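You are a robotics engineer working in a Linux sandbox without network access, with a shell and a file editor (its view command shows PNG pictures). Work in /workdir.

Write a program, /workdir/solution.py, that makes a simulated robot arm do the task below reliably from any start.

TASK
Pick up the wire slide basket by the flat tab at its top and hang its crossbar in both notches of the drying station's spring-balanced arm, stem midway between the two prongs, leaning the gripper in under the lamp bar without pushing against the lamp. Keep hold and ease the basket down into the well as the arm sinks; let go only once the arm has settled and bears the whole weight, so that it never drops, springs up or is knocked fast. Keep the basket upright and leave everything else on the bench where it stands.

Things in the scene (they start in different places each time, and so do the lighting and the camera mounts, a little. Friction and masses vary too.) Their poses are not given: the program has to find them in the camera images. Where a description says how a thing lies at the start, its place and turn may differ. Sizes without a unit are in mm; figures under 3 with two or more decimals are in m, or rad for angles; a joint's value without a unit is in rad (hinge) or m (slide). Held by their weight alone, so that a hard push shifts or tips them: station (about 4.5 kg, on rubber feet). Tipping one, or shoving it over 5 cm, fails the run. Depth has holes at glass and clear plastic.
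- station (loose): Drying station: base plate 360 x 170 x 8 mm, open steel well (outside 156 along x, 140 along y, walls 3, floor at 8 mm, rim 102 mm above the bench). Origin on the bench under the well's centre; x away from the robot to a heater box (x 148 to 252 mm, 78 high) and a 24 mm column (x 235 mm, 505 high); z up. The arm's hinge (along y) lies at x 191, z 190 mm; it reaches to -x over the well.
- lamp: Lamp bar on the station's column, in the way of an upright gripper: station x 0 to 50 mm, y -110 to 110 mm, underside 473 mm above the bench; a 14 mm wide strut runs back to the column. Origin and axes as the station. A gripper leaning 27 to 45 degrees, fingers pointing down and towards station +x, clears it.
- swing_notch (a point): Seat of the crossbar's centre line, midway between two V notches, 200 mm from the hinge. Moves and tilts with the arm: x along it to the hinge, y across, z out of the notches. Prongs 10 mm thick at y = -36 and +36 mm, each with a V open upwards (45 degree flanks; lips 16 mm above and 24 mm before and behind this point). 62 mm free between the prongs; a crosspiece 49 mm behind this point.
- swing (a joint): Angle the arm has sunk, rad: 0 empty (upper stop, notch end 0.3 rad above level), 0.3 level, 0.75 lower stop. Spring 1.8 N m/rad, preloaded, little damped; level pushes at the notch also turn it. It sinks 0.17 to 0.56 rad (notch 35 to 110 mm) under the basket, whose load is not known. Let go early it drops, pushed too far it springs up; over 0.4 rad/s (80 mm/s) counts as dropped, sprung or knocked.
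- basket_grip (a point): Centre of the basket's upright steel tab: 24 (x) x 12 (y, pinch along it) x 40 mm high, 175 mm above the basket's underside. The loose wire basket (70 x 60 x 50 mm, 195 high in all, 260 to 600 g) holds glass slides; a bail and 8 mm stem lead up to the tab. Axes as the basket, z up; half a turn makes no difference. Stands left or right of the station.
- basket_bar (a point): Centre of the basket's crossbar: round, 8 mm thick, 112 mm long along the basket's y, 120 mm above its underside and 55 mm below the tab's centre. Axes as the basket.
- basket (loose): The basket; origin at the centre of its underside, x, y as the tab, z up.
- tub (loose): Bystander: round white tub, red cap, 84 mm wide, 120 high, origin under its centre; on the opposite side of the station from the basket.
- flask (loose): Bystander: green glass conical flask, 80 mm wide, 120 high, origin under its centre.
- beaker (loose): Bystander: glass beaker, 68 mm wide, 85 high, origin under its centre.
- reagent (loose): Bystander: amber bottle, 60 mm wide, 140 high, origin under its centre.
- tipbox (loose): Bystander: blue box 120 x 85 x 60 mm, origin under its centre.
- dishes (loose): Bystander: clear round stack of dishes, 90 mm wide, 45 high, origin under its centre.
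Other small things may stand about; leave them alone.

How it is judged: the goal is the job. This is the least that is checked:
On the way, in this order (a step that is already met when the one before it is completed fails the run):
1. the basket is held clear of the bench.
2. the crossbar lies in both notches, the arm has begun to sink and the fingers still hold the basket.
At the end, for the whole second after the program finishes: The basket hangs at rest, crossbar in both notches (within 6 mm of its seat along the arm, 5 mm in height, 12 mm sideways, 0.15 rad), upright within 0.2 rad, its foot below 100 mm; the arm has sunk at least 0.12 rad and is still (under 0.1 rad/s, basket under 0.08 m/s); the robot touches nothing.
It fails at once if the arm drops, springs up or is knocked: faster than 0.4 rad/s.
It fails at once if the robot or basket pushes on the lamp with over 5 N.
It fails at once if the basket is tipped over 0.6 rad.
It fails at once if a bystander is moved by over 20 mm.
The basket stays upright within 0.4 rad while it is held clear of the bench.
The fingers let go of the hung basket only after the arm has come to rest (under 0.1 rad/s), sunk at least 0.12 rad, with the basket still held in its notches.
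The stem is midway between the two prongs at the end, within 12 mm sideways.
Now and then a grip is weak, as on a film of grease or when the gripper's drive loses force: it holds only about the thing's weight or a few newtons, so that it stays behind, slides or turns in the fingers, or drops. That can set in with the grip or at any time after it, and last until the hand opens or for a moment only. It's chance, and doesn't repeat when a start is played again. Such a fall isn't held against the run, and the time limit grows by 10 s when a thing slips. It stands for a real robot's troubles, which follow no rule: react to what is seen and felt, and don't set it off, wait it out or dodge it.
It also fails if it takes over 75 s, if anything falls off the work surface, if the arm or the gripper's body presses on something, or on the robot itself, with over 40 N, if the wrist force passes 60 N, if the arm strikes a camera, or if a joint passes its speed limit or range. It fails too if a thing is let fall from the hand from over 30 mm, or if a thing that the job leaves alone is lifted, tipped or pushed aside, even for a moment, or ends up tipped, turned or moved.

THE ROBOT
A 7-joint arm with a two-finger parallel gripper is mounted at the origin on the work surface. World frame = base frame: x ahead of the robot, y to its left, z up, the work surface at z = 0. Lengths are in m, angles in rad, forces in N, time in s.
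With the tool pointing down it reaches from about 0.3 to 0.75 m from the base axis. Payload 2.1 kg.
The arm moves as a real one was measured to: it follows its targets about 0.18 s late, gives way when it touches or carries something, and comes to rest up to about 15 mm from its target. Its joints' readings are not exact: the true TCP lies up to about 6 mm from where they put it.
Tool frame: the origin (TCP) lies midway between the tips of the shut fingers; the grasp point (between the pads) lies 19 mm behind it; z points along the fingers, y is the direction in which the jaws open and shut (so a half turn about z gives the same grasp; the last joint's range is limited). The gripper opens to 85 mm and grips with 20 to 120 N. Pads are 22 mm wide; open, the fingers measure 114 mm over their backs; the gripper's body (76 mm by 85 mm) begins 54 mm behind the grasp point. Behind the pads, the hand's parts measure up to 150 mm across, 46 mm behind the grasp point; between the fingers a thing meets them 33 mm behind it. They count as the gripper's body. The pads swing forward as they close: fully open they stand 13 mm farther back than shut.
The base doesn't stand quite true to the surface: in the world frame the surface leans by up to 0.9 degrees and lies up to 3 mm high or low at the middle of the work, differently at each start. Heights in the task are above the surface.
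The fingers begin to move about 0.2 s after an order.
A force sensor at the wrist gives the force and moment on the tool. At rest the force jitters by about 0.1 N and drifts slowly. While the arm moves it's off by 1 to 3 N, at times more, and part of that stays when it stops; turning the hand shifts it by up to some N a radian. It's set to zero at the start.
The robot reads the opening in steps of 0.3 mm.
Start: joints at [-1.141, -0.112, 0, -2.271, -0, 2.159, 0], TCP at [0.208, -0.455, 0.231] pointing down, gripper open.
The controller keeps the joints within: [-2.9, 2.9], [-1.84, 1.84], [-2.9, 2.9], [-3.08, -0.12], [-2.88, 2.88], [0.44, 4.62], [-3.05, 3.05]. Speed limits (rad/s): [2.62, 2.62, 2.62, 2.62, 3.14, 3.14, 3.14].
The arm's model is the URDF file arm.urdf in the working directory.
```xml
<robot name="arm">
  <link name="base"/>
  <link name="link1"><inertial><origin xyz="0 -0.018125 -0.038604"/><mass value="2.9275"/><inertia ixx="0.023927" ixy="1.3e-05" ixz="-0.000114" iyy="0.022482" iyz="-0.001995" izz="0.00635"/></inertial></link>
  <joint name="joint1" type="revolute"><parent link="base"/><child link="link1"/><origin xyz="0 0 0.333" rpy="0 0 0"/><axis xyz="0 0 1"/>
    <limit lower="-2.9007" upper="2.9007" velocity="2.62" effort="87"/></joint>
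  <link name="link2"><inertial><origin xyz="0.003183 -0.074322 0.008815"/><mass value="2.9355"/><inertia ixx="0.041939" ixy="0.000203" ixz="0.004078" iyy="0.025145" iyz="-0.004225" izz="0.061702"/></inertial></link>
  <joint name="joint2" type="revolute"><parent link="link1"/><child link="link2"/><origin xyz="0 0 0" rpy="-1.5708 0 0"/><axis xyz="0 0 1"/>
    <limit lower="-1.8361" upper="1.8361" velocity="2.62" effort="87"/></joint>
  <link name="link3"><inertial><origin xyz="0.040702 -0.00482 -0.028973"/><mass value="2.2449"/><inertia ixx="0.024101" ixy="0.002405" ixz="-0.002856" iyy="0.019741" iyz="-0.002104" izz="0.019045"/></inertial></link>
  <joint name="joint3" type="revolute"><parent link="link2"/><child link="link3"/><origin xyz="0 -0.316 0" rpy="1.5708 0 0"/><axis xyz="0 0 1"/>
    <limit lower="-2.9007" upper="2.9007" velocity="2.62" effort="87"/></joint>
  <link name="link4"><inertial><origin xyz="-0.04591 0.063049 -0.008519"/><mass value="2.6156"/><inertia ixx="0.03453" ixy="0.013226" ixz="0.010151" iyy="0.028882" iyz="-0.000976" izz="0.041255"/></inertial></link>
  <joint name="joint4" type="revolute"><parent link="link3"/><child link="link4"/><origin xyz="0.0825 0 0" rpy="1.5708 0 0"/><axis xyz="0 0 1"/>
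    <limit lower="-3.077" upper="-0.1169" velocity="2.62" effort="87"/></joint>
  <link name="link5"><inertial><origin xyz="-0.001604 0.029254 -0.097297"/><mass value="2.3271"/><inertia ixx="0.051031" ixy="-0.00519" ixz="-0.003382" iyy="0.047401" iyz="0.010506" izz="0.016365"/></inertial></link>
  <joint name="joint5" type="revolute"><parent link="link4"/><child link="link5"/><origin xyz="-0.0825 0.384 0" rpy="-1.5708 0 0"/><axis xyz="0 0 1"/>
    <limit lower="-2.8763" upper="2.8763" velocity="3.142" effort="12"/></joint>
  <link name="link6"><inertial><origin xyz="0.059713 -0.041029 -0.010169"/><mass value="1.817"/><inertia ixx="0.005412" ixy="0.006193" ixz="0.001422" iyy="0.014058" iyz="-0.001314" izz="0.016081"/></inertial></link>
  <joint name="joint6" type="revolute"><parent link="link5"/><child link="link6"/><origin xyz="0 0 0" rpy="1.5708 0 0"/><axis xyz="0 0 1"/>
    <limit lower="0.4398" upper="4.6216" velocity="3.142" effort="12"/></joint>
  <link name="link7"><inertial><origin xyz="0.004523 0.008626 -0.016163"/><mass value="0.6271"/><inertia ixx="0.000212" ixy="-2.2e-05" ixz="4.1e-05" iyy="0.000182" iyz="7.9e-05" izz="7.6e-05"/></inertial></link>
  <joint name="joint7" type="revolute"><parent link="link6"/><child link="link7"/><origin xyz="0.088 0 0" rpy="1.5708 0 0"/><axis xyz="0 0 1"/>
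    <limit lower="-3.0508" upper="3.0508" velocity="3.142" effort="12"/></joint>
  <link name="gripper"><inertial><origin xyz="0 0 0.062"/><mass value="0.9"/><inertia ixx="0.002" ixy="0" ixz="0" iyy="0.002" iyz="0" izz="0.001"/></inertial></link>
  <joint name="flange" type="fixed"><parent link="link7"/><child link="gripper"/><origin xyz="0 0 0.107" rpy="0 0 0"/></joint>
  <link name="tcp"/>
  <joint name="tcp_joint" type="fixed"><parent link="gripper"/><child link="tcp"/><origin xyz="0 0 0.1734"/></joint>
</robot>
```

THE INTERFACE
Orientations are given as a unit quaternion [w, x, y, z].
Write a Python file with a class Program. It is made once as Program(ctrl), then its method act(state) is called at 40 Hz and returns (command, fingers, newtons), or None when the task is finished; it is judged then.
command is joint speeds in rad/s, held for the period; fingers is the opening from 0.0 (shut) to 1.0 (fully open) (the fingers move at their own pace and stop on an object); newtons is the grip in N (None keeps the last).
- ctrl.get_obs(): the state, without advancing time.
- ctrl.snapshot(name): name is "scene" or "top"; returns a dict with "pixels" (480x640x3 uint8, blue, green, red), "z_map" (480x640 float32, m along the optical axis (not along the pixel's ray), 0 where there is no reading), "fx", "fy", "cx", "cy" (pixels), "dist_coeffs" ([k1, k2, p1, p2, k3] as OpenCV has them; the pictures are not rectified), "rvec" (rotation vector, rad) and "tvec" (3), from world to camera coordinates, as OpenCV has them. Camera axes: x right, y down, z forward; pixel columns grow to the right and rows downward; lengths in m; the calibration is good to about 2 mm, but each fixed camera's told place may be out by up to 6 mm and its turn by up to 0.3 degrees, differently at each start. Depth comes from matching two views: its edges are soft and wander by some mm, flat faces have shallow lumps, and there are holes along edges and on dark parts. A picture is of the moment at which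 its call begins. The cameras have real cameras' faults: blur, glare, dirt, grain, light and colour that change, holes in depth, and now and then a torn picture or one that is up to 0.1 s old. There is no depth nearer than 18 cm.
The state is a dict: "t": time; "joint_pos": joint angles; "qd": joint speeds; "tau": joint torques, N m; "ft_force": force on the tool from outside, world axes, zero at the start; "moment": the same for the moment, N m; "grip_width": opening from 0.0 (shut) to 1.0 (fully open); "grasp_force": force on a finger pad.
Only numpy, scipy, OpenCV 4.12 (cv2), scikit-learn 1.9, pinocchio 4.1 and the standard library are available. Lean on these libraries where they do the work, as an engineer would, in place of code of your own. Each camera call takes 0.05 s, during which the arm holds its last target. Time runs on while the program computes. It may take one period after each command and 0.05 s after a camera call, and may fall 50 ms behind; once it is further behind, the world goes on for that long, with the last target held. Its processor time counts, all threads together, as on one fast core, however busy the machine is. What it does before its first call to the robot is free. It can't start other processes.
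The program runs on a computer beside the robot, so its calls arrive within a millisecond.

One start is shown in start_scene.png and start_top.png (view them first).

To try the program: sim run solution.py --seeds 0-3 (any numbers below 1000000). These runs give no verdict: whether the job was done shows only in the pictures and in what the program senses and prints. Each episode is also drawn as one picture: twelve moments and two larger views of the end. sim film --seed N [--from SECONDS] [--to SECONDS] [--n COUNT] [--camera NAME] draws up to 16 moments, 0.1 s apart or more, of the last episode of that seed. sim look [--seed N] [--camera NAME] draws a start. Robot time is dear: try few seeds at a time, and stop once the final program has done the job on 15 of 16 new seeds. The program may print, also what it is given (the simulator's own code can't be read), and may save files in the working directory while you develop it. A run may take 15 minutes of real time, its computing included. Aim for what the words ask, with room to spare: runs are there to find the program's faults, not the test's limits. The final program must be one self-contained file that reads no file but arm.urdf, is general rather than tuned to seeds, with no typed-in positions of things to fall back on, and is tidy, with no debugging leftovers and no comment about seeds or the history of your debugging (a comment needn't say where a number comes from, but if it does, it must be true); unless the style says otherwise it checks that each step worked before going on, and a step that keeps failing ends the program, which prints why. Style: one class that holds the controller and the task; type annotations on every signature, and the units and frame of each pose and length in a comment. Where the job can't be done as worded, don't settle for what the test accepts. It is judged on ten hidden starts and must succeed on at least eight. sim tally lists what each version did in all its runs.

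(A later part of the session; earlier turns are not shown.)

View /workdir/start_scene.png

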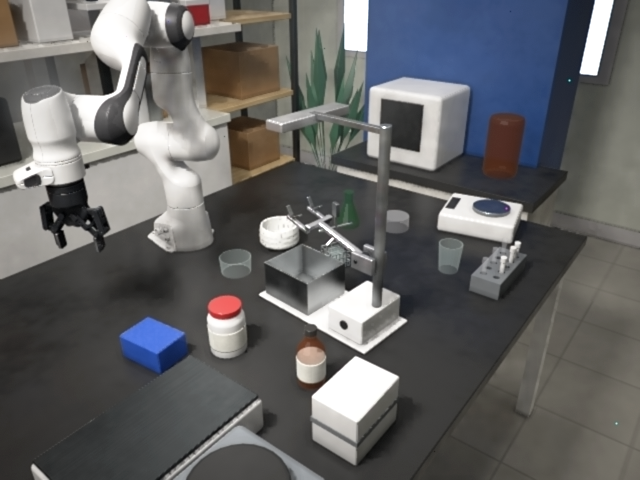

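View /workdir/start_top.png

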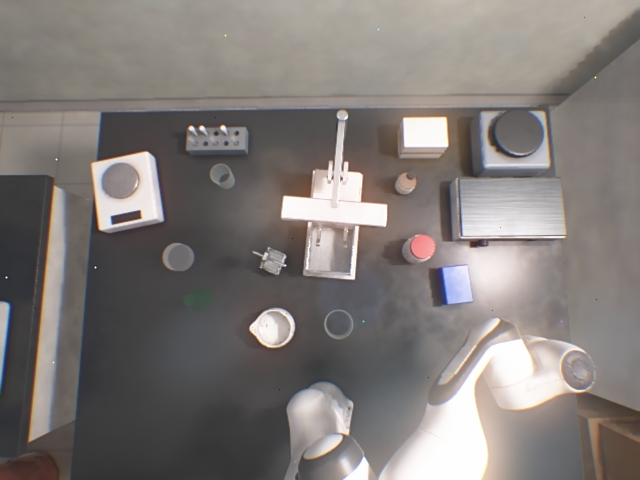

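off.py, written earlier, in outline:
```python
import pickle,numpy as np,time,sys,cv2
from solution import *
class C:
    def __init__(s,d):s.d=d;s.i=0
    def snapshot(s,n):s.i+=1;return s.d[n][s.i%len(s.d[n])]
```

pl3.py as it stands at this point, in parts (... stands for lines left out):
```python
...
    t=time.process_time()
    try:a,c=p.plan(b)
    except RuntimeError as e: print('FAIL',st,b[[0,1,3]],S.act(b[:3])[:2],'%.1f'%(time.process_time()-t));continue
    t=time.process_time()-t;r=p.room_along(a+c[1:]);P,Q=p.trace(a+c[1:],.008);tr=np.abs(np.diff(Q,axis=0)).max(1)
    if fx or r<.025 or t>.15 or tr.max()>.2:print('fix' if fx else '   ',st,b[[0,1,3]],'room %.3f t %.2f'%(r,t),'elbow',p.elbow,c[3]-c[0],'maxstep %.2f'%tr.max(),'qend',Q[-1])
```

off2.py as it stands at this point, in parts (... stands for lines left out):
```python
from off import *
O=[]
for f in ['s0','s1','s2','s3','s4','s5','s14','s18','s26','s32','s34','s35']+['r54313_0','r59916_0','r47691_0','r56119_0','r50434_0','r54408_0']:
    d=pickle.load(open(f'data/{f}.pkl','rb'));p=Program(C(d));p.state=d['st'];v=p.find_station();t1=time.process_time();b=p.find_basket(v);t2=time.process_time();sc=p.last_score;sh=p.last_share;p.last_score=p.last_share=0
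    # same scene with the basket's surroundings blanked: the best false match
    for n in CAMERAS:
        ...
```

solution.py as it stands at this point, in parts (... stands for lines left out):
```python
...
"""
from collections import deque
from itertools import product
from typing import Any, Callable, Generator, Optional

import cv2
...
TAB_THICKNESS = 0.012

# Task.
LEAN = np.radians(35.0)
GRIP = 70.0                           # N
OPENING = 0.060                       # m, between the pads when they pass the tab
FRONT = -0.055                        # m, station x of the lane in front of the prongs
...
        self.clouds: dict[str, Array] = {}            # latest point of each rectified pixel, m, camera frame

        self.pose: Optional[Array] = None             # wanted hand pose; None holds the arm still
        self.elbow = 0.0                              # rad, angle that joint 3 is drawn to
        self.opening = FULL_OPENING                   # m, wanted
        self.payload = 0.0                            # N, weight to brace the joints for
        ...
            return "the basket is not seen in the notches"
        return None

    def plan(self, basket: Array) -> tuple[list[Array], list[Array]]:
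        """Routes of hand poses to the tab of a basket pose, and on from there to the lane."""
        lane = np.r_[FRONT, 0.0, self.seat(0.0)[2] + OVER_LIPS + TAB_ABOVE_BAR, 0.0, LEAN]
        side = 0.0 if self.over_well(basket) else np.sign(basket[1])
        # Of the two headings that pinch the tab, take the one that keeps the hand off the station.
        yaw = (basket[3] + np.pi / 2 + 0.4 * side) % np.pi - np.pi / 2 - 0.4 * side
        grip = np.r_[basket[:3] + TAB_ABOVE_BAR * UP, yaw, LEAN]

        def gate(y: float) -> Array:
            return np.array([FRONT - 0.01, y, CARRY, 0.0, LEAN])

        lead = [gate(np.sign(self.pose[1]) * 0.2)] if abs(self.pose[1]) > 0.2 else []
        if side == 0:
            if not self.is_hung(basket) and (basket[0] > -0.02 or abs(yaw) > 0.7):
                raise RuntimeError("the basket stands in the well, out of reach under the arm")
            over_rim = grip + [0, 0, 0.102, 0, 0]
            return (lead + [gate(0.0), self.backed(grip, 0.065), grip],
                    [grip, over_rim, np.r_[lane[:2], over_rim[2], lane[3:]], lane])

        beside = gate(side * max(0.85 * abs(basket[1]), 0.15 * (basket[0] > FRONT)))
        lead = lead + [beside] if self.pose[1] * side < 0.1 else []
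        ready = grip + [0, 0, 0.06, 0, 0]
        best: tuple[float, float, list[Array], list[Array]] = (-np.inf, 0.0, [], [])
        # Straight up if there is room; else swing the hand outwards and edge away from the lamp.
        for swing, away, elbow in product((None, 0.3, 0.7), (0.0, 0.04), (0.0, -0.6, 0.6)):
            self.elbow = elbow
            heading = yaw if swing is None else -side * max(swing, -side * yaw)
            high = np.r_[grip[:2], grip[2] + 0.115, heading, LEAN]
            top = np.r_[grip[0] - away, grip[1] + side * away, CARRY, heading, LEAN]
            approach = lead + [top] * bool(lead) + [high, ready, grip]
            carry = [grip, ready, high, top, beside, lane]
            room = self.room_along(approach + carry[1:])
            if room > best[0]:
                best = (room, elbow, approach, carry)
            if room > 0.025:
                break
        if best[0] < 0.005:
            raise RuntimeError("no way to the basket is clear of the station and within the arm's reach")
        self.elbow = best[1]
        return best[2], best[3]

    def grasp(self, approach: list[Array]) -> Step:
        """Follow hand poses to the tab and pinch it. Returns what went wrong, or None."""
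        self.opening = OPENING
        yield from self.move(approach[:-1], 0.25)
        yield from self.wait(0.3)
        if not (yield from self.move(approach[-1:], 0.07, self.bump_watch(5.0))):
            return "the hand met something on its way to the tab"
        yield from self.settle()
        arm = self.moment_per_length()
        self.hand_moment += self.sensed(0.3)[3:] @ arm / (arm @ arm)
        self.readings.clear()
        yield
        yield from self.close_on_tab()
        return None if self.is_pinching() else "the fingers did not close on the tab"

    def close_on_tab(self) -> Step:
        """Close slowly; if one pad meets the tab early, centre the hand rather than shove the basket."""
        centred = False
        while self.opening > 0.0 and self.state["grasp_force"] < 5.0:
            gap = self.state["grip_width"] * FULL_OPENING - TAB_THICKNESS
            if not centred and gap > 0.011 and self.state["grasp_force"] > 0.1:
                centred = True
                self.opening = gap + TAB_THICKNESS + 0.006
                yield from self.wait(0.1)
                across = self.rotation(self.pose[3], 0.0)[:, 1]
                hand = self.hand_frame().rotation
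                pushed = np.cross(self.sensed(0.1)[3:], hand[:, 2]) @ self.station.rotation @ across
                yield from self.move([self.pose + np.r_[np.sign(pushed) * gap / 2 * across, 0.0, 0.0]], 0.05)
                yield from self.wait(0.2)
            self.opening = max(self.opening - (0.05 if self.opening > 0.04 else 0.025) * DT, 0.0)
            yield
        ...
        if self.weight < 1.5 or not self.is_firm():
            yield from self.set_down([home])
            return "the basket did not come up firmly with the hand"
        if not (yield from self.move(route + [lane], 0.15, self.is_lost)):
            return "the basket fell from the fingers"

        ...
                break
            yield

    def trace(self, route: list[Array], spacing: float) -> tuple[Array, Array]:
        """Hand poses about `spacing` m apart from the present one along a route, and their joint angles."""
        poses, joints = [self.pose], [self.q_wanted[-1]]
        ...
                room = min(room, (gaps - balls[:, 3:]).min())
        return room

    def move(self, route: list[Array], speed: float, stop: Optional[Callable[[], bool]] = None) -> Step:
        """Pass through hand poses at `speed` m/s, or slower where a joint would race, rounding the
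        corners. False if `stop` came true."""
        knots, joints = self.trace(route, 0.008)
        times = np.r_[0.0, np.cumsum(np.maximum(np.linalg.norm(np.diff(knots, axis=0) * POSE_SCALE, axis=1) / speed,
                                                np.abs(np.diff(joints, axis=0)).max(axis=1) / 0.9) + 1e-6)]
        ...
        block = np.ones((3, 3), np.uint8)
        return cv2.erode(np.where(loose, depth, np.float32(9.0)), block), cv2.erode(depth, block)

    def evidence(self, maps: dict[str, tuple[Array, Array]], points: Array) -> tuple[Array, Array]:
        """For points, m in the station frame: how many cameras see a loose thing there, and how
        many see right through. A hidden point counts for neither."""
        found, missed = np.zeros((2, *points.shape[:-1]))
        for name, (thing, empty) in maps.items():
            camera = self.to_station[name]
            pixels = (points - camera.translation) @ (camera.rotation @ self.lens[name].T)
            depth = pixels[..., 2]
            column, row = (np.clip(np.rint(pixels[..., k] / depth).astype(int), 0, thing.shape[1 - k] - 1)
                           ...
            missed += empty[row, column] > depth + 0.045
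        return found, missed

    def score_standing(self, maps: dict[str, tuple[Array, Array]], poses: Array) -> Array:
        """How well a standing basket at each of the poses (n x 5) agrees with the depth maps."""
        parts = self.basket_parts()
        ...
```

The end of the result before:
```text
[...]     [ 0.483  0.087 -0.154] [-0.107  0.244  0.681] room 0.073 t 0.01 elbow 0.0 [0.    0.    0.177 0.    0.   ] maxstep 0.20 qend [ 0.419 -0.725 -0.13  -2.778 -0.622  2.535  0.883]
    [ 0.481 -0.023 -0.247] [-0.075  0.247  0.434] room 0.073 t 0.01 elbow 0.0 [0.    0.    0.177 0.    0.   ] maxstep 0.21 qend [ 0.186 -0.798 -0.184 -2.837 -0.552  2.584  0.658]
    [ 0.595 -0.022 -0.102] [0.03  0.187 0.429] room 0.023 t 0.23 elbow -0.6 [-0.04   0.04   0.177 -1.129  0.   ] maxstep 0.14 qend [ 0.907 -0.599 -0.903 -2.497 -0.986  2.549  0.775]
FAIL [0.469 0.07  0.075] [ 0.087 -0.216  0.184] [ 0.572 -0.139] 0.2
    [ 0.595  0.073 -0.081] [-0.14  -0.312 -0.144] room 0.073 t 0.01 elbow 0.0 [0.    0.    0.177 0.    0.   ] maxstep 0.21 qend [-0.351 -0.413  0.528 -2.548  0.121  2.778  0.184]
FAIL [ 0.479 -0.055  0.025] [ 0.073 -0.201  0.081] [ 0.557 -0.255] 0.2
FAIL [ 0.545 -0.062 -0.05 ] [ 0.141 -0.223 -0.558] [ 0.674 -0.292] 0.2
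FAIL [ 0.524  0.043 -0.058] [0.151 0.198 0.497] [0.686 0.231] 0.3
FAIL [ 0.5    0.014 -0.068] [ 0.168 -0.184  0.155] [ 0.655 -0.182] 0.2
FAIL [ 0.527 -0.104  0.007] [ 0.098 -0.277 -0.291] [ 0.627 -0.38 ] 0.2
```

```bash
cd /workdir; cat > pl4.py <<'E'
from solution import *
import re
np.set_printoptions(precision=0,suppress=True,linewidth=200)
for l in open('l0.txt').readlines()+open('l1.txt').readlines():
    if not l.startswith('FAIL'):continue
    f=[float(x) for x in re.findall(r'-?\d+\.\d*',l)];S=pin.SE3(Program.rotation(f[2],0),np.r_[f[:2],0]);print(f[:6])
    for lean in(35,42):
      o=[]
      for h in(0,.04,.115):
        r=[]
        for el in(-1.2,-.6,0,.6,1.2):
            p=Program(None);q=np.array([-1.141,-.112,0,-2.271,0,2.159,0]);p.state=dict(joint_pos=q);p.q_wanted.append(q);p.station=S;H=S.inverse()*p.hand_frame();p.pose=np.r_[H.translation,np.arctan2(H.rotation[1,0],H.rotation[0,0]),0];p.elbow=el
            g=np.array([f[3],f[4],.175+h,f[5],np.radians(lean)]);P,Q=p.trace([np.array([-.06,-.2,.35,0,.6]),np.array([-.06,f[4],.33,0,.6]),g],.01);p.pose=g;p.q_wanted.append(Q[-1]);r.append(p.room_along([g])*1e3)
        o.append(np.array(r))
      print('    ',lean,*o)
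E
python pl4.py
```

```text
[0.55, 0.02, 0.05, 0.135, 0.157, 0.0]
     35 [24. 23. 22. 25. 25.] [4. 3. 2. 5. 5.] [-17. -17. -17. -17. -17.]
     42 [27. 27. 27. 27. 27.] [27. 27. 27. 27. 27.] [-20. -20. -20. -20. -20.]
[0.55, 0.05, -0.05, 0.125, 0.192, 0.43]
     35 [8. 8. 7. 8. 8.] [-20. -20. -21. -20. -20.] [-32. -32. -33. -31. -31.]
     42 [37. 10.  4. 39. 39.] [12. 12. 11. 11. 11.] [-25. -26. -27. -25. -25.]
[0.459, 0.064, -0.242, 0.107, 0.226, 0.843]
     35 [-1. -1. -1. -2. -2.] [-40. -39. -39. -40. -40.] [-47. -46. -46. -47. -45.]
     42 [-18. -17. -23. -40.  25.] [-11. -10. -10. -11. -11.] [-51. -51. -51. -51. -51.]
[0.512, 0.106, -0.014, 0.148, 0.218, 0.595]
     35 [-0.  0. -0. -0. -0.] [-37. -37. -38. -37. -37.] [-27. -27. -28. -26. -26.]
     42 [ 24.  -6. -14.  22.  22.] [-15. -14. -15. -15. -15.] [-39. -40. -41. -39. -39.]
[0.471, -0.02, -0.25, 0.217, -0.278, -0.256]
     35 [ 81. -42. -13.  41.  80.] [ 69. -32.  -1.  38.  69.] [-39. -39. -21.  -5. -32.]
     42 [ -4. -15. -23. -21.   6.] [  0. -35. -29.  16.  55.] [ 52. -42. -13.  18. -38.]
[0.544, -0.027, 0.033, 0.135, -0.215, -0.619]
     35 [-1. -1. -1. -1. -1.] [-40. -39. -39. -39. -39.] [-34. -33. -33. -32. -48.]
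     42 [-10. -13. -29.  25.  25.] [-10.  -9.  -9. -10. -10.] [-47. -46. -45. -45. -48.]
[0.493, -0.089, -0.15, 0.052, -0.163, 0.542]
     35 [56. -4. -1.  1.  9.] [56. -3. -1. -0.  2.] [67. 34. 30. 28. 26.]
     42 [59. 45. 26. 26. 27.] [59. 30. 22. 22. 22.] [76. 50. 43. 42. 41.]
[0.489, 0.046, -0.118, 0.188, -0.223, 0.36]
     35 [ 67. -17.  -1.   2.  20.] [37. -8. -7. -6.  7.] [10. -1. -4. -6. -6.]
     42 [80. 42. 24. 30. 28.] [53. 18. 15. 11.  7.] [22. 14. 10.  7.  1.]
[0.456, -0.051, -0.05, 0.215, 0.21, 0.443]
     35 [6. 6. 6. 6. 6.] [-24. -24. -25. -26. -24.] [-41. -13. -17. -35. -12.]
     42 [22. 23. -5. 22. 22.] [-16. -16. -16. -16. -16.] [-40. -38. -38. -39. -37.]
[0.514, 0.018, -0.236, 0.165, -0.251, -0.002]
     35 [ 94. -25. -13.  29.  80.] [ 78. -30.  -9.  24.  61.] [ 15. -31. -24. -16.   8.]
     42 [58. 38. 14. 19. 14.] [ 71.  48. -15. -11.  27.] [ 24. -38. -34. -27.  -1.]
[0.533, -0.055, -0.17, 0.18, -0.176, 0.343]
     35 [ 50. -43. -38. -17.  22.] [ 14. -50. -42. -29.  -7.] [-26. -34. -37. -47. -42.]
     42 [ 57. -36. -29. -25.   8.] [ 24. -36. -37. -33. -13.] [-18. -29. -34. -42. -42.]
[0.464, 0.043, 0.176, 0.06, -0.253, -0.163]
     35 [75. -3. -2.  1. 23.] [ 49. -19. -16. -14.  -5.] [46. 17.  6. -1. -9.]
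     42 [75. 21. 25. 27. 35.] [78. -1. -1. -2. -3.] [65. 18.  6.  3.  2.]
[0.469, 0.07, 0.075, 0.087, -0.216, 0.184]
     35 [78. -7. -7. -6.  1.] [ 58. -22. -22. -21. -21.] [53. 14.  3. -1. -3.]
     42 [94. 45. 20. 20. 19.] [87. 22.  1.  1.  1.] [74. 28. 12. 10. 11.]
[0.479, -0.055, 0.025, 0.073, -0.201, 0.081]
     35 [ 61. -20. -16. -10.  10.] [ 37. -31. -27. -23. -12.] [32.  5.  2.  0. -2.]
     42 [74.  1.  1.  1.  1.] [ 63. -14. -14. -14. -13.] [55. 11.  8.  7.  6.]
[0.545, -0.062, -0.05, 0.141, -0.223, -0.558]
     35 [ 3.  3. -2.  4.  3.] [-31. -30. -29. -28. -28.] [-43. -20. -18. -17. -17.]
     42 [ -4.  -9. -22.  -6.  26.] [-9. -8. -8. -8. -9.] [-32. -31. -30. -29. -29.]
[0.524, 0.043, -0.058, 0.151, 0.198, 0.497]
     35 [-1. -1. -1. -1. -1.] [-40. -40. -40. -40. -40.] [-35. -35. -36. -34. -34.]
     42 [ 25.  -6. -12.  24.  24.] [-12. -11. -11. -12. -12.] [-45. -46. -47. -45. -45.]
[0.5, 0.014, -0.068, 0.168, -0.184, 0.155]
     35 [ 49. -43. -36. -13.  31.] [ 28. -43. -33. -19.   8.] [-24. -47. -52. -54. -35.]
     42 [ 38.  21. -37. -35. -10.] [ 40. -49. -46. -38. -13.] [ -9. -46. -47. -53. -42.]
[0.527, -0.104, 0.007, 0.098, -0.277, -0.291]
     35 [ 74. -22.   2.  41.  61.] [ 75. -24. -11.  18.  49.] [ 31. -42. -28.  -9.  13.]
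     42 [ 48. -18.  -8.  21.  49.] [ 75. -21. -19.   7.  47.] [ 39. -38. -29. -11.  16.]
```

```bash
cd /workdir; python - <<'E'
s=open('solution.py').read()
def rep(a,b):
    global s
    assert s.count(a)==1,a
    s=s.replace(a,b)
def cut(a,b,new):
    global s
    i=s.index(a);j=s.index(b,i);s=s[:i]+new+s[j:]
cut("    def plan(self","    def grasp(self",'''    def plan(self, basket: Array) -> tuple[list[Array], list[Array]]:
        """Choose the lean, the elbow's place and the routes of hand poses to the tab of a basket
        pose and on to the lane: the plainest that leave the wrist room, or else the roomiest."""
        if self.over_well(basket):
            return self.well_routes(basket)
        side = np.sign(basket[1])
        slides = [length * np.array([-np.cos(angle), side * np.sin(angle)])
                  for length in (0.06, 0.11, 0.16) for angle in (0.7, 0.0, 1.4)]
        slides = [None] + [slide for slide in slides if self.is_bare(basket, slide)]
        best_room, best = LEAST_ROOM, None
        for slide, swing, lean, elbow in product(slides, (None, 0.5), LEANS, (0.0, 0.7, -0.7, 1.3, -1.3)):
            self.lean, self.elbow = lean, elbow
            approach, carry = self.bench_routes(basket, slide, swing)
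            hung = [np.r_[self.seat(sink) + TAB_ABOVE_BAR * UP, 0.0, lean] for sink in (-0.15, 0.56)]
            room = self.room_along(approach + carry[1:] + hung, best_room)
            if room > best_room:
                best_room, best = room, (lean, elbow, approach, carry)
            if room > AMPLE_ROOM:
                break
        if best is None:
            raise RuntimeError("no way to the basket is clear of the station and within the arm's reach")
        self.lean, self.elbow, approach, carry = best
        self.pace = 1.0 if best_room > 1.5 * AMPLE_ROOM else 0.7
        return approach, carry

    def lane(self, y: Optional[float] = None) -> Array:
        """The hand pose from which the crossbar enters the notches, or one for passing at `y` m."""
        if y is None:
            return np.r_[FRONT, 0.0, self.seat(0.0)[2] + OVER_LIPS + TAB_ABOVE_BAR, 0.0, self.lean]
        return np.r_[FRONT - 0.01, y, CARRY, 0.0, self.lean]

    def bench_routes(self, basket: Array, slide: Optional[Array],
                     swing: Optional[float]) -> tuple[list[Array], list[Array]]:
        """Hand poses to the tab of a basket pose on the bench, and from the tab to the lane.

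        slide: m along station x and y, to go just off the bench before rising; None to rise at once.
        swing: rad by which the hand should then stand outwards, away from the lamp; None not to turn.
        """
        side = np.sign(basket[1])
        # Of the two headings that pinch the tab, take the one that keeps the hand off the station.
        yaw = (basket[3] + np.pi / 2 + 0.4 * side) % np.pi - np.pi / 2 - 0.4 * side
        heading = yaw if swing is None else -side * max(swing, -side * yaw)
        grip = np.r_[basket[:3] + TAB_ABOVE_BAR * UP, yaw, self.lean]
        if slide is None:
            ready = raised = grip + [0, 0, 0.06, 0, 0]
            clear = np.r_[grip[:2], grip[2] + 0.115, heading, self.lean]
            before = np.zeros(5)
        else:
            raised = grip + [0, 0, 0.025, 0, 0]
            clear = np.r_[grip[:2] + slide, grip[2] + 0.04, heading, self.lean]
            before = -0.06 * np.array([np.cos(yaw), np.sin(yaw), 0, 0, 0])
            ready = raised + before
        top = np.r_[clear[:2], CARRY, clear[3:]]
        beside = self.lane(side * max(0.85 * abs(top[1]), 0.15 * (top[0] > FRONT)))
        lead = [self.lane(np.sign(self.pose[1]) * 0.2)] if self.pose[1] * side < -0.2 else []
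        lead += [beside, top + before] if self.pose[1] * side < 0.09 else []
        return lead + [clear + before, ready, grip], [grip, raised, clear, top, beside, self.lane()]

    def well_routes(self, basket: Array) -> tuple[list[Array], list[Array]]:
        """The same routes for a basket that has fallen into the well or onto the notches."""
        yaw = (basket[3] + np.pi / 2) % np.pi - np.pi / 2
        if not self.is_hung(basket) and (basket[0] > -0.02 or abs(yaw) > 0.7):
            raise RuntimeError("the basket stands in the well, out of reach under the arm")
        grip = np.r_[basket[:3] + TAB_ABOVE_BAR * UP, yaw, self.lean]
        over_rim = grip + [0, 0, 0.102, 0, 0]
        lead = [self.lane(np.sign(self.pose[1]) * 0.2), self.lane(0.0)] if abs(self.pose[1]) > 0.1 else []
        return (lead + [self.backed(grip, 0.065), grip],
                [grip, over_rim, np.r_[FRONT, 0.0, over_rim[2], 0.0, self.lean], self.lane()])

''')
rep("LEAN = np.radians(35.0)\n","LEANS = (np.radians(35.0), np.radians(42.0))   # the usual one, and one that keeps the wrist lower\nLEAST_ROOM, AMPLE_ROOM = 0.003, 0.025 # m, between the wrist and the station\n")
rep("        self.elbow = 0.0 ","        self.lean = LEANS[0]                          # rad, of the hand from the grasp on\n        self.pace = 1.0                               # share of the full speed on long moves\n        self.elbow = 0.0 ")
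s=s.replace("LEAN / 2","0.3").replace("LEAN]","self.lean]").replace("(LEAN)","(self.lean)")
rep("approach[:-1], 0.25)","approach[:-1], 0.25 * self.pace)");rep("route + [lane], 0.15,","route + [lane], 0.15 * self.pace,")
cut("    def trace(self","    def move(self",'''    def trace(self, route: list[Array], spacing: float) -> Iterator[tuple[Array, Array]]:
        """Hand poses about `spacing` m apart, from the present one along a route, with their joint angles."""
        start, q = self.pose, self.q_wanted[-1]
        yield start, q
        for goal in route:
            count = int(np.linalg.norm((goal - start) * POSE_SCALE) / spacing) + 1
            for pose in np.linspace(start, goal, count + 1)[1:]:
                q = self.joints_for(pose, q)
                yield pose, q
            start = goal

    def room_along(self, route: list[Array], floor: float) -> float:
        """Least gap, m, between the wrist and the station along a route of hand poses; 0 if it is
        under `floor` m or the arm cannot follow the route."""
        room, before = np.inf, self.q_wanted[-1]
        for pose, q in self.trace(route, 0.012):
            miss = np.linalg.norm(self.station.actInv(self.hand_frame(q).translation) - pose[:3])
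            for joint, balls in WRIST_BALLS.items():
                link = self.station.actInv(self.data.oMi[joint])
                centres = (balls[:, :3] @ link.rotation.T + link.translation)[:, None]
                gaps = np.linalg.norm(centres - np.clip(centres, TALL_PARTS[:, 0], TALL_PARTS[:, 1]), axis=2)
                room = min(room, (gaps - balls[:, 3:]).min())
            if room < floor or miss > 0.003 or np.abs(q - before).max() > 0.3:
                return 0.0
            before = q
        return room

''')
rep("knots, joints = self.trace(route, 0.008)","knots, joints = map(np.array, zip(*self.trace(route, 0.008)))")
rep("Generator, Optional","Generator, Iterator, Optional")
rep("    def score_standing(",'''    def is_bare(self, basket: Array, slide: Array) -> bool:
        """Whether the top camera shows bare bench where a basket pose would sweep if it slid by
        `slide` m along station x and y. Holes in the depth count as glass."""
        camera, cloud = self.to_station["top"], self.clouds["top"]
        cells = self.grid([-0.22, -0.22, 0.0], [0.22, 0.22, 0.0]) + np.r_[basket[:2], 0.0]
        along = np.clip((cells[:, :2] - basket[:2]) @ slide / (slide @ slide), 0.0, 1.0)
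        swept = np.linalg.norm(cells[:, :2] - basket[:2] - along[:, None] * slide, axis=1) < 0.058
        cells = cells[swept & (np.abs(cells[:, 1]) > 0.095)]
        # Leave out what the basket itself and the lamp hide, with the holes along their edges.
        rays = (camera.translation - cells) / camera.translation[2]
        hidden = (np.abs((cells + LAMP_TOP * rays)[:, :2] - [0.025, 0.0]) < [0.04, 0.135]).all(axis=1)
        for height, half in ((0.0, (0.048, 0.043)), (0.05, (0.048, 0.043)), (BAR_HEIGHT, (0.014, 0.068)),
                             (0.16, (0.024, 0.02)), (0.195, (0.024, 0.02))):
            hidden |= (np.abs(self.in_basket(cells + height * rays, basket)[:, :2]) < half).all(axis=1)
        column, row, depth = self.project("top", cells[~hidden])
        return np.count_nonzero(np.abs(cloud[row, column, 2] - depth) > 0.015) < 40

    def score_standing(''')
cut("            camera = self.to_station[name]\n            pixels","            found +=","            column, row, depth = self.project(name, points)\n")
rep("    def evidence(self",'''    def project(self, name: str, points: Array) -> tuple[Array, Array, Array]:
        """Column, row and depth (m) in a camera's rectified picture of points, m in the station frame."""
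        camera = self.to_station[name]
        u, v, depth = np.moveaxis((points - camera.translation) @ (camera.rotation @ self.lens[name].T), -1, 0)
        rows, columns = self.clouds[name].shape[:2]
        return (np.rint(u / depth).astype(int).clip(0, columns - 1),
                np.rint(v / depth).astype(int).clip(0, rows - 1), depth)

    def evidence(self''')
open('solution.py','w').write(s)
s=open('pl3.py').read()
s=s.replace("p=Program(None);","p=Program(None);p.is_bare=lambda *a:True;").replace("room_along(a+c[1:])","room_along(a+c[1:],0)").replace("P,Q=p.trace(a+c[1:],.008)","P,Q=map(np.array,zip(*p.trace(a+c[1:],.008)))").replace("c[3]-c[0]","c[2]-c[0],'%.0f'%np.degrees(p.lean)").replace("t>.15","c[2][2]<.25")
open('pl3.py','w').write(s)
E
cat > off3.py <<'E'
from off import *
for f in ['s0','s1','s2','s3','s4','s5','s26','s32','s34','s35','r54313_0','r59916_0','r47691_0']:
    d=pickle.load(open(f'data/{f}.pkl','rb'));p=Program(C(d));p.state=d['st'];p.q_wanted.append(d['st']['joint_pos']);b=p.find_basket(p.find_station());t=time.process_time();a,c=p.plan(b);t=time.process_time()-t
    print(f,[int(p.is_bare(b,l*np.array([-np.cos(k),np.sign(b[1])*np.sin(k)]))) for l in(.06,.11,.16) for k in(.7,0,1.4)],'room %.3f'%p.room_along(a+c[1:],0),'t %.1f'%t,p.elbow,'%.0f'%np.degrees(p.lean),c[2]-c[0])
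E
export OMP_NUM_THREADS=1 OPENBLAS_NUM_THREADS=1; python off3.py & python pl3.py 0 > l0.txt & python pl3.py 1 > l1.txt; wait; cat l0.txt l1.txt
```

```text
FAIL [0.551 0.022 0.015] [0.044 0.158 0.275] [0.593 0.181] 3.1
FAIL [ 0.535 -0.092  0.225] [-0.065  0.246 -0.15 ] [0.417 0.133] 2.6
FAIL [ 0.543  0.096 -0.23 ] [-0.177  0.097 -0.19 ] [0.393 0.231] 4.2
FAIL [ 0.585  0.034 -0.12 ] [ 0.128 -0.222 -0.19 ] [ 0.686 -0.202] 2.2
FAIL [0.55 0.02 0.05] [0.135 0.157 0.   ] [0.677 0.184] 3.8
FAIL [ 0.55  0.05 -0.05] [0.125 0.192 0.43 ] [0.684 0.236] 2.9
FAIL [ 0.507  0.024 -0.089] [0.044 0.195 0.635] [0.568 0.214] 3.5
FAIL [ 0.488  0.038 -0.208] [ 0.224 -0.326 -0.157] [ 0.64  -0.327] 2.5
FAIL [ 0.582 -0.114 -0.082] [-0.176  0.344 -0.295] [0.435 0.243] 4.8
FAIL [ 0.463 -0.021 -0.151] [-0.089  0.286 -0.131] [0.417 0.275] 4.2
FAIL [ 0.552 -0.076  0.221] [-0.001  0.238  0.377] [0.5   0.156] 3.5
FAIL [ 0.519  0.128 -0.   ] [-0.001  0.157  0.693] [0.518 0.285] 2.6
FAIL [ 0.593 -0.006  0.129] [-0.086 -0.248 -0.248] [ 0.539 -0.262] 2.8
FAIL [0.562 0.062 0.216] [-0.08   0.274  0.382] [0.424 0.312] 3.8
FAIL [ 0.595 -0.126  0.182] [ 0.044 -0.255  0.48 ] [ 0.684 -0.369] 2.5
FAIL [ 0.584  0.092 -0.01 ] [-0.12  -0.424  0.603] [ 0.46 -0.33] 3.0
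FAIL [ 0.459  0.064 -0.242] [0.107 0.226 0.843] [0.617 0.258] 2.2
FAIL [ 0.493 -0.065  0.194] [ 0.009  0.228 -0.49 ] [0.458 0.161] 3.5
FAIL [0.54  0.02  0.155] [-0.016 -0.222  0.291] [ 0.558 -0.202] 2.6
FAIL [ 0.546  0.129 -0.065] [ 0.037 -0.406  0.553] [ 0.556 -0.278] 2.8
FAIL [ 0.476 -0.02   0.205] [0.001 0.363 0.257] [0.403 0.336] 4.1
FAIL [ 0.592 -0.096  0.182] [-0.204 -0.094 -0.198] [ 0.408 -0.225] 2.3
FAIL [ 0.597  0.079 -0.096] [-0.084 -0.435  0.629] [ 0.471 -0.346] 3.0
FAIL [0.552 0.129 0.213] [ 0.107  0.198 -0.567] [0.614 0.345] 4.2
FAIL [0.475 0.051 0.107] [-0.016  0.181 -0.021] [0.44  0.229] 3.6
FAIL [ 0.539 -0.078  0.013] [0.011 0.23  0.662] [0.547 0.152] 3.7
FAIL [ 0.538 -0.128  0.136] [ 0.199  0.382 -0.574] [0.683 0.277] 4.5
FAIL [ 0.553 -0.077  0.039] [ 0.007 -0.294 -0.638] [ 0.571 -0.371] 2.5
FAIL [ 0.512  0.106 -0.014] [0.148 0.218 0.595] [0.664 0.321] 2.6
FAIL [ 0.473 -0.11  -0.215] [ 0.088  0.427 -0.256] [0.651 0.289] 4.3
FAIL [ 0.553 -0.044  0.105] [-0.047 -0.209  0.3  ] [ 0.528 -0.257] 2.6
FAIL [ 0.468  0.026 -0.151] [ 0.128  0.248 -0.292] [0.632 0.252] 4.0
FAIL [ 0.595  0.086 -0.009] [0.038 0.195 0.227] [0.634 0.281] 4.1
FAIL [ 0.587 -0.112  0.167] [-0.028  0.333  0.226] [0.505 0.211] 3.6
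FAIL [ 0.525 -0.016  0.189] [-0.047  0.338  0.216] [0.416 0.307] 4.2
FAIL [ 0.571 -0.043  0.148] [-0.073  0.277 -0.09 ] [0.458 0.221] 3.9
FAIL [ 0.471 -0.02  -0.25 ] [ 0.217 -0.278 -0.256] [ 0.613 -0.343] 1.3
FAIL [0.557 0.092 0.241] [ 0.005 -0.339  0.423] [ 0.643 -0.236] 2.9
FAIL [0.528 0.073 0.207] [0.061 0.266 0.075] [0.533 0.346] 4.2
FAIL [ 0.517 -0.016  0.043] [-0.105 -0.344  0.215] [ 0.427 -0.363] 2.8
FAIL [0.574 0.112 0.042] [-0.164  0.203  0.415] [0.402 0.308] 4.3
FAIL [ 0.564 -0.011  0.044] [-0.149 -0.294 -0.477] [ 0.428 -0.312] 2.7
FAIL [ 0.58   0.022 -0.008] [ 0.081 -0.173  0.282] [ 0.66  -0.152] 2.2
FAIL [ 0.503 -0.083  0.087] [ 0.022  0.294 -0.508] [0.499 0.212] 4.4
FAIL [ 0.529 -0.124 -0.168] [0.048 0.466 0.248] [0.655 0.327] 4.8
FAIL [ 0.487  0.021 -0.244] [0.043 0.308 0.4  ] [0.604 0.309] 4.6
FAIL [ 0.466 -0.063  0.037] [0.059 0.44  0.556] [0.508 0.378] 4.3
FAIL [0.477 0.029 0.098] [-0.069 -0.232  0.463] [ 0.431 -0.208] 2.8
FAIL [ 0.505 -0.065  0.161] [ 0.111  0.301 -0.502] [0.565 0.249] 4.6
FAIL [ 0.466 -0.125  0.04 ] [ 0.002  0.499 -0.107] [0.447 0.374] 4.7
FAIL [ 0.512 -0.067  0.124] [ 0.04  -0.251 -0.708] [ 0.583 -0.311] 1.8
FAIL [ 0.506  0.01  -0.037] [-0.097 -0.193 -0.436] [ 0.402 -0.179] 1.1
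FAIL [ 0.579  0.092 -0.054] [-0.062  0.241  0.307] [0.53  0.336] 4.6
FAIL [0.576 0.075 0.096] [ 0.048 -0.417  0.252] [ 0.664 -0.336] 3.3
FAIL [ 0.468 -0.015 -0.052] [ 0.001 -0.35  -0.516] [ 0.451 -0.364] 2.5
FAIL [ 0.456 -0.043  0.245] [-0.058 -0.289 -0.124] [ 0.469 -0.338] 2.9
FAIL [0.594 0.063 0.24 ] [-0.135 -0.419  0.232] [ 0.562 -0.376] 3.3
FAIL [0.568 0.11  0.066] [-0.061  0.157  0.323] [0.497 0.262] 3.9
FAIL [0.48  0.026 0.018] [ 0.106 -0.348 -0.564] [ 0.592 -0.32 ] 1.9
FAIL [ 0.546 -0.018  0.057] [ 0.069  0.291 -0.029] [0.598 0.276] 4.5
FAIL [ 0.522 -0.053 -0.135] [ 0.028  0.364 -0.291] [0.599 0.304] 4.6
FAIL [0.596 0.051 0.016] [ 0.05   0.2   -0.354] [0.642 0.252] 4.3
FAIL [0.478 0.062 0.172] [ 0.065 -0.3   -0.066] [ 0.593 -0.222] 3.1
FAIL [ 0.537  0.123 -0.056] [-0.11   0.221 -0.576] [0.439 0.349] 4.7
FAIL [ 0.528  0.09  -0.141] [-0.064 -0.371 -0.464] [ 0.413 -0.268] 1.9
FAIL [ 0.567  0.092 -0.051] [-0.074 -0.295 -0.144] [ 0.478 -0.199] 2.6
FAIL [ 0.539  0.013 -0.072] [ 0.022  0.289 -0.085] [0.581 0.299] 4.6
FAIL [ 0.545  0.03  -0.08 ] [-0.083  0.231  0.237] [0.481 0.266] 4.8
FAIL [ 0.544 -0.027  0.033] [ 0.135 -0.215 -0.619] [ 0.686 -0.237] 1.5
FAIL [ 0.582  0.124 -0.119] [-0.202  0.103 -0.325] [0.394 0.251] 4.7
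FAIL [ 0.498  0.025 -0.178] [-0.055 -0.278  0.338] [ 0.394 -0.238] 2.8
FAIL [ 0.502  0.064 -0.008] [0.186 0.262 0.471] [0.69  0.324] 4.5
FAIL [ 0.493 -0.089 -0.15 ] [ 0.052 -0.163  0.542] [ 0.52  -0.258] 2.4
FAIL [ 0.581 -0.045  0.004] [-0.014 -0.266 -0.498] [ 0.568 -0.311] 2.3
FAIL [0.496 0.067 0.034] [ 0.17   0.169 -0.305] [0.66  0.242] 4.2
FAIL [ 0.489  0.046 -0.118] [ 0.188 -0.223  0.36 ] [ 0.649 -0.198] 2.4
FAIL [ 0.486 -0.034 -0.139] [-0.066  0.39  -0.021] [0.475 0.362] 4.9
FAIL [0.544 0.049 0.08 ] [-0.154 -0.313  0.25 ] [ 0.415 -0.275] 3.2
FAIL [ 0.57   0.029 -0.185] [-0.186  0.15   0.146] [0.415 0.211] 4.7
FAIL [ 0.585 -0.006  0.128] [-0.009  0.317 -0.384] [0.536 0.307] 4.9
FAIL [ 0.584 -0.058 -0.247] [ 0.081 -0.228  0.509] [ 0.606 -0.299] 2.8
FAIL [ 0.54  -0.099  0.085] [-0.124  0.286 -0.195] [0.392 0.176] 3.8
FAIL [ 0.51  -0.098 -0.037] [ 0.055  0.324 -0.34 ] [0.577 0.224] 5.1
FAIL [ 0.564 -0.086  0.095] [-0.025  0.449 -0.411] [0.497 0.359] 5.6
FAIL [ 0.591 -0.123 -0.158] [-0.195  0.411  0.194] [0.463 0.313] 5.7
FAIL [0.582 0.032 0.145] [-0.109  0.194 -0.317] [0.446 0.209] 4.5
FAIL [ 0.527 -0.002  0.161] [-0.028  0.354 -0.756] [0.442 0.343] 5.4
FAIL [ 0.456 -0.051 -0.05 ] [0.215 0.21  0.443] [0.681 0.148] 2.6
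FAIL [ 0.524 -0.095 -0.067] [-0.039  0.284 -0.045] [0.504 0.191] 4.5
FAIL [ 0.595 -0.006  0.225] [-0.222 -0.093 -0.886] [ 0.399 -0.147] 1.1
FAIL [ 0.514  0.018 -0.236] [ 0.165 -0.251 -0.002] [ 0.616 -0.265] 1.8
FAIL [ 0.569 -0.048 -0.023] [-0.146  0.276 -0.31 ] [0.43  0.231] 4.7
FAIL [ 0.564 -0.054 -0.007] [ 0.123 -0.315  0.322] [ 0.684 -0.37 ] 3.1
FAIL [ 0.533 -0.055 -0.17 ] [ 0.18  -0.176  0.343] [ 0.681 -0.259] 1.4
FAIL [0.568 0.036 0.209] [-0.224 -0.257 -0.266] [ 0.402 -0.262] 3.0
FAIL [0.464 0.043 0.176] [ 0.06  -0.253 -0.163] [ 0.568 -0.195] 2.3
FAIL [ 0.529  0.073 -0.176] [0.065 0.243 0.578] [0.636 0.301] 4.2
FAIL [ 0.483  0.087 -0.154] [-0.107  0.244  0.681] [0.414 0.344] 4.5
FAIL [ 0.523 -0.056 -0.246] [-0.031  0.37   0.716] [0.584 0.31 ] 4.0
FAIL [ 0.496 -0.072  0.07 ] [ 0.166  0.432 -0.095] [0.632 0.371] 4.5
FAIL [ 0.585 -0.016  0.045] [-0.2   -0.274  0.542] [ 0.397 -0.298] 2.9
FAIL [0.575 0.109 0.08 ] [-0.094  0.221  0.384] [0.464 0.322] 4.3
FAIL [ 0.464  0.093 -0.168] [ 0.088 -0.291  0.436] [ 0.503 -0.209] 2.6
FAIL [ 0.481 -0.023 -0.247] [-0.075  0.247  0.434] [0.469 0.235] 4.1
FAIL [0.51  0.066 0.077] [-0.023 -0.412  0.108] [ 0.519 -0.347] 2.8
FAIL [ 0.572 -0.038  0.022] [-0.131 -0.339 -0.362] [ 0.449 -0.379] 2.8
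FAIL [ 0.516  0.05  -0.022] [ 0.044  0.291 -0.167] [0.566 0.34 ] 4.2
FAIL [ 0.52  -0.031 -0.195] [-0.113  0.214 -0.065] [0.451 0.201] 4.0
FAIL [0.5   0.026 0.236] [ 0.189  0.265 -0.1  ] [0.622 0.328] 4.3
FAIL [0.588 0.056 0.   ] [-0.175  0.196 -0.402] [0.413 0.252] 4.5
FAIL [0.474 0.007 0.143] [ 0.049  0.312 -0.634] [0.479 0.322] 4.4
FAIL [ 0.595 -0.022 -0.102] [0.03  0.187 0.429] [0.644 0.161] 3.1
FAIL [ 0.482 -0.024 -0.134] [0.125 0.271 0.309] [0.642 0.228] 4.2
FAIL [ 0.556  0.011 -0.096] [-0.08   0.348 -0.323] [0.509 0.365] 4.5
FAIL [ 0.598  0.075 -0.07 ] [ 0.005 -0.3    0.075] [ 0.582 -0.225] 2.8
FAIL [0.457 0.003 0.236] [-0.057 -0.316 -0.316] [ 0.476 -0.317] 2.8
FAIL [ 0.485  0.114 -0.242] [ 0.114 -0.481  0.73 ] [ 0.481 -0.38 ] 2.8
FAIL [0.543 0.088 0.065] [-0.07  -0.404 -0.728] [ 0.499 -0.32 ] 1.6
FAIL [ 0.52  -0.03  -0.011] [-0.09  -0.157 -0.146] [ 0.428 -0.186] 1.6
FAIL [0.57  0.033 0.181] [ 0.084  0.236 -0.478] [0.61 0.28] 4.2
FAIL [ 0.569 -0.062 -0.212] [0.039 0.343 0.253] [0.679 0.265] 4.3
FAIL [ 0.544 -0.121 -0.157] [-0.013  0.396 -0.321] [0.592 0.273] 4.4
FAIL [ 0.593 -0.088  0.005] [-0.158  0.398 -0.517] [0.433 0.309] 4.9
FAIL [0.593 0.085 0.086] [ 0.074  0.274 -0.62 ] [0.644 0.365] 4.3
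FAIL [0.469 0.07  0.075] [ 0.087 -0.216  0.184] [ 0.572 -0.139] 2.1
FAIL [ 0.478 -0.026 -0.24 ] [-0.024 -0.169  0.121] [ 0.415 -0.184] 1.2
FAIL [ 0.522  0.109 -0.092] [-0.146  0.215 -0.478] [0.396 0.337] 4.2
FAIL [ 0.595  0.073 -0.081] [-0.14  -0.312 -0.144] [ 0.43  -0.227] 2.1
FAIL [ 0.582 -0.017 -0.209] [ 0.022  0.314 -0.333] [0.668 0.286] 4.1
FAIL [0.595 0.044 0.223] [-0.178 -0.332 -0.832] [ 0.495 -0.319] 1.5
FAIL [ 0.479 -0.055  0.025] [ 0.073 -0.201  0.081] [ 0.557 -0.255] 1.5
FAIL [ 0.595 -0.006  0.169] [-0.223 -0.185 -0.084] [ 0.407 -0.226] 2.7
FAIL [ 0.545 -0.062 -0.05 ] [ 0.141 -0.223 -0.558] [ 0.674 -0.292] 1.3
FAIL [ 0.463 -0.073 -0.181] [ 0.182  0.24  -0.007] [0.685 0.131] 4.2
FAIL [ 0.463  0.043 -0.227] [-0.008 -0.2    0.334] [ 0.411 -0.15 ] 1.3
FAIL [ 0.572 -0.058 -0.108] [ 0.093 -0.25  -0.414] [ 0.637 -0.316] 2.2
FAIL [ 0.531 -0.001  0.021] [-0.083 -0.322 -0.332] [ 0.454 -0.325] 2.9
FAIL [ 0.587  0.009 -0.098] [-0.168  0.227  0.27 ] [0.442 0.251] 4.6
FAIL [ 0.527 -0.12   0.167] [-0.156 -0.194  0.271] [ 0.406 -0.337] 2.8
FAIL [ 0.589  0.049 -0.17 ] [-0.017 -0.296  0.003] [ 0.523 -0.24 ] 2.7
FAIL [ 0.553 -0.075 -0.073] [-0.023  0.311 -0.455] [0.553 0.237] 4.5
FAIL [0.595 0.057 0.167] [-0.045  0.322  0.505] [0.497 0.366] 3.9
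FAIL [ 0.484 -0.001 -0.057] [ 0.079  0.199 -0.502] [0.574 0.193] 4.1
FAIL [ 0.524  0.043 -0.058] [0.151 0.198 0.497] [0.686 0.231] 2.7
FAIL [ 0.523 -0.056 -0.107] [ 0.184 -0.296  0.311] [ 0.674 -0.37 ] 2.9
FAIL [ 0.495  0.062 -0.142] [ 0.038 -0.325 -0.067] [ 0.487 -0.265] 2.8
FAIL [0.599 0.066 0.184] [-0.258 -0.325 -0.301] [ 0.405 -0.3  ] 3.3
FAIL [ 0.558 -0.047  0.007] [-0.091 -0.18   0.04 ] [ 0.468 -0.228] 2.7
FAIL [ 0.478 -0.055 -0.04 ] [ 0.065 -0.272  0.127] [ 0.532 -0.33 ] 2.8
FAIL [ 0.581 -0.077 -0.198] [-0.119  0.222  0.276] [0.508 0.164] 4.3
FAIL [ 0.538 -0.094  0.108] [0.054 0.326 0.39 ] [0.557 0.236] 3.8
FAIL [ 0.487 -0.085  0.208] [ 0.035  0.406 -0.47 ] [0.437 0.319] 4.7
FAIL [0.507 0.02  0.213] [-0.082  0.172 -0.361] [0.391 0.171] 3.2
FAIL [ 0.497  0.13  -0.118] [0.078 0.252 0.486] [0.604 0.371] 4.4
FAIL [0.558 0.065 0.153] [-0.139 -0.335  0.391] [ 0.471 -0.287] 3.1
FAIL [ 0.516 -0.058 -0.24 ] [ 0.025 -0.268 -0.229] [ 0.477 -0.325] 2.3
FAIL [ 0.5    0.014 -0.068] [ 0.168 -0.184  0.155] [ 0.655 -0.182] 1.5
FAIL [0.568 0.121 0.187] [-0.096  0.229 -0.296] [0.431 0.328] 4.8
FAIL [ 0.459 -0.085  0.125] [-0.007  0.296 -0.467] [0.415 0.208] 3.8
FAIL [ 0.563 -0.033 -0.206] [-0.024 -0.188 -0.045] [ 0.501 -0.212] 2.4
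FAIL [0.556 0.015 0.194] [ 0.095  0.202 -0.215] [0.61  0.232] 4.6
FAIL [ 0.523  0.105 -0.181] [ 0.06  -0.364  0.318] [ 0.517 -0.264] 3.1
FAIL [ 0.527 -0.018  0.093] [-0.063 -0.259  0.227] [ 0.489 -0.282] 3.0
FAIL [ 0.474 -0.042  0.222] [0.293 0.364 0.235] [0.68  0.378] 4.7
FAIL [0.591 0.114 0.107] [-0.043 -0.421 -0.003] [ 0.593 -0.31 ] 3.4
FAIL [ 0.569  0.006 -0.137] [-0.198  0.328 -0.315] [0.418 0.357] 5.4
FAIL [ 0.574 -0.049  0.068] [-0.061  0.237 -0.522] [0.497 0.184] 4.6
FAIL [ 0.465 -0.11  -0.215] [-0.143  0.428 -0.305] [0.417 0.339] 5.2
FAIL [ 0.531  0.017 -0.002] [-0.08   0.222  0.521] [0.452 0.239] 4.1
FAIL [0.511 0.006 0.215] [-0.117 -0.299  0.187] [ 0.46  -0.311] 3.2
FAIL [ 0.507  0.016 -0.066] [ 0.167 -0.365  0.25 ] [ 0.65  -0.359] 3.2
FAIL [0.597 0.068 0.165] [ 0.017 -0.272 -0.319] [ 0.658 -0.198] 3.3
FAIL [ 0.527 -0.081  0.161] [ 0.026  0.384 -0.555] [0.491 0.302] 5.3
FAIL [ 0.506 -0.026 -0.132] [-0.066 -0.308 -0.252] [ 0.401 -0.323] 3.0
FAIL [ 0.479 -0.036 -0.209] [0.051 0.275 0.296] [0.585 0.222] 4.9
FAIL [ 0.565 -0.087 -0.15 ] [-0.144  0.352 -0.243] [0.476 0.282] 5.2
FAIL [ 0.542  0.013 -0.028] [ 0.013  0.321 -0.368] [0.564 0.334] 4.8
FAIL [ 0.527 -0.104  0.007] [ 0.098 -0.277 -0.291] [ 0.627 -0.38 ] 2.2
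FAIL [ 0.539 -0.03  -0.191] [ 0.065 -0.293  0.739] [ 0.547 -0.33 ] 3.1
FAIL [ 0.597 -0.031 -0.124] [-0.146 -0.228 -0.247] [ 0.423 -0.239] 2.2
Traceback (most recent call last):
  File "/workdir/off3.py", line 3, in <module>
    d=pickle.load(open(f'data/{f}.pkl','rb'));p=Program(C(d));p.state=d['st'];p.q_wanted.append(d['st']['joint_pos']);b=p.find_basket(p.find_station());t=time.process_time();a,c=p.plan(b);t=time.process_time()-t
                                                                                                                                                                                  ~~~~~~^^^
  File "/workdir/solution.py", line 176, in plan
    raise RuntimeError("no way to the basket is clear of the station and within the arm's reach")
RuntimeError: no way to the basket is clear of the station and within the arm's reach
```

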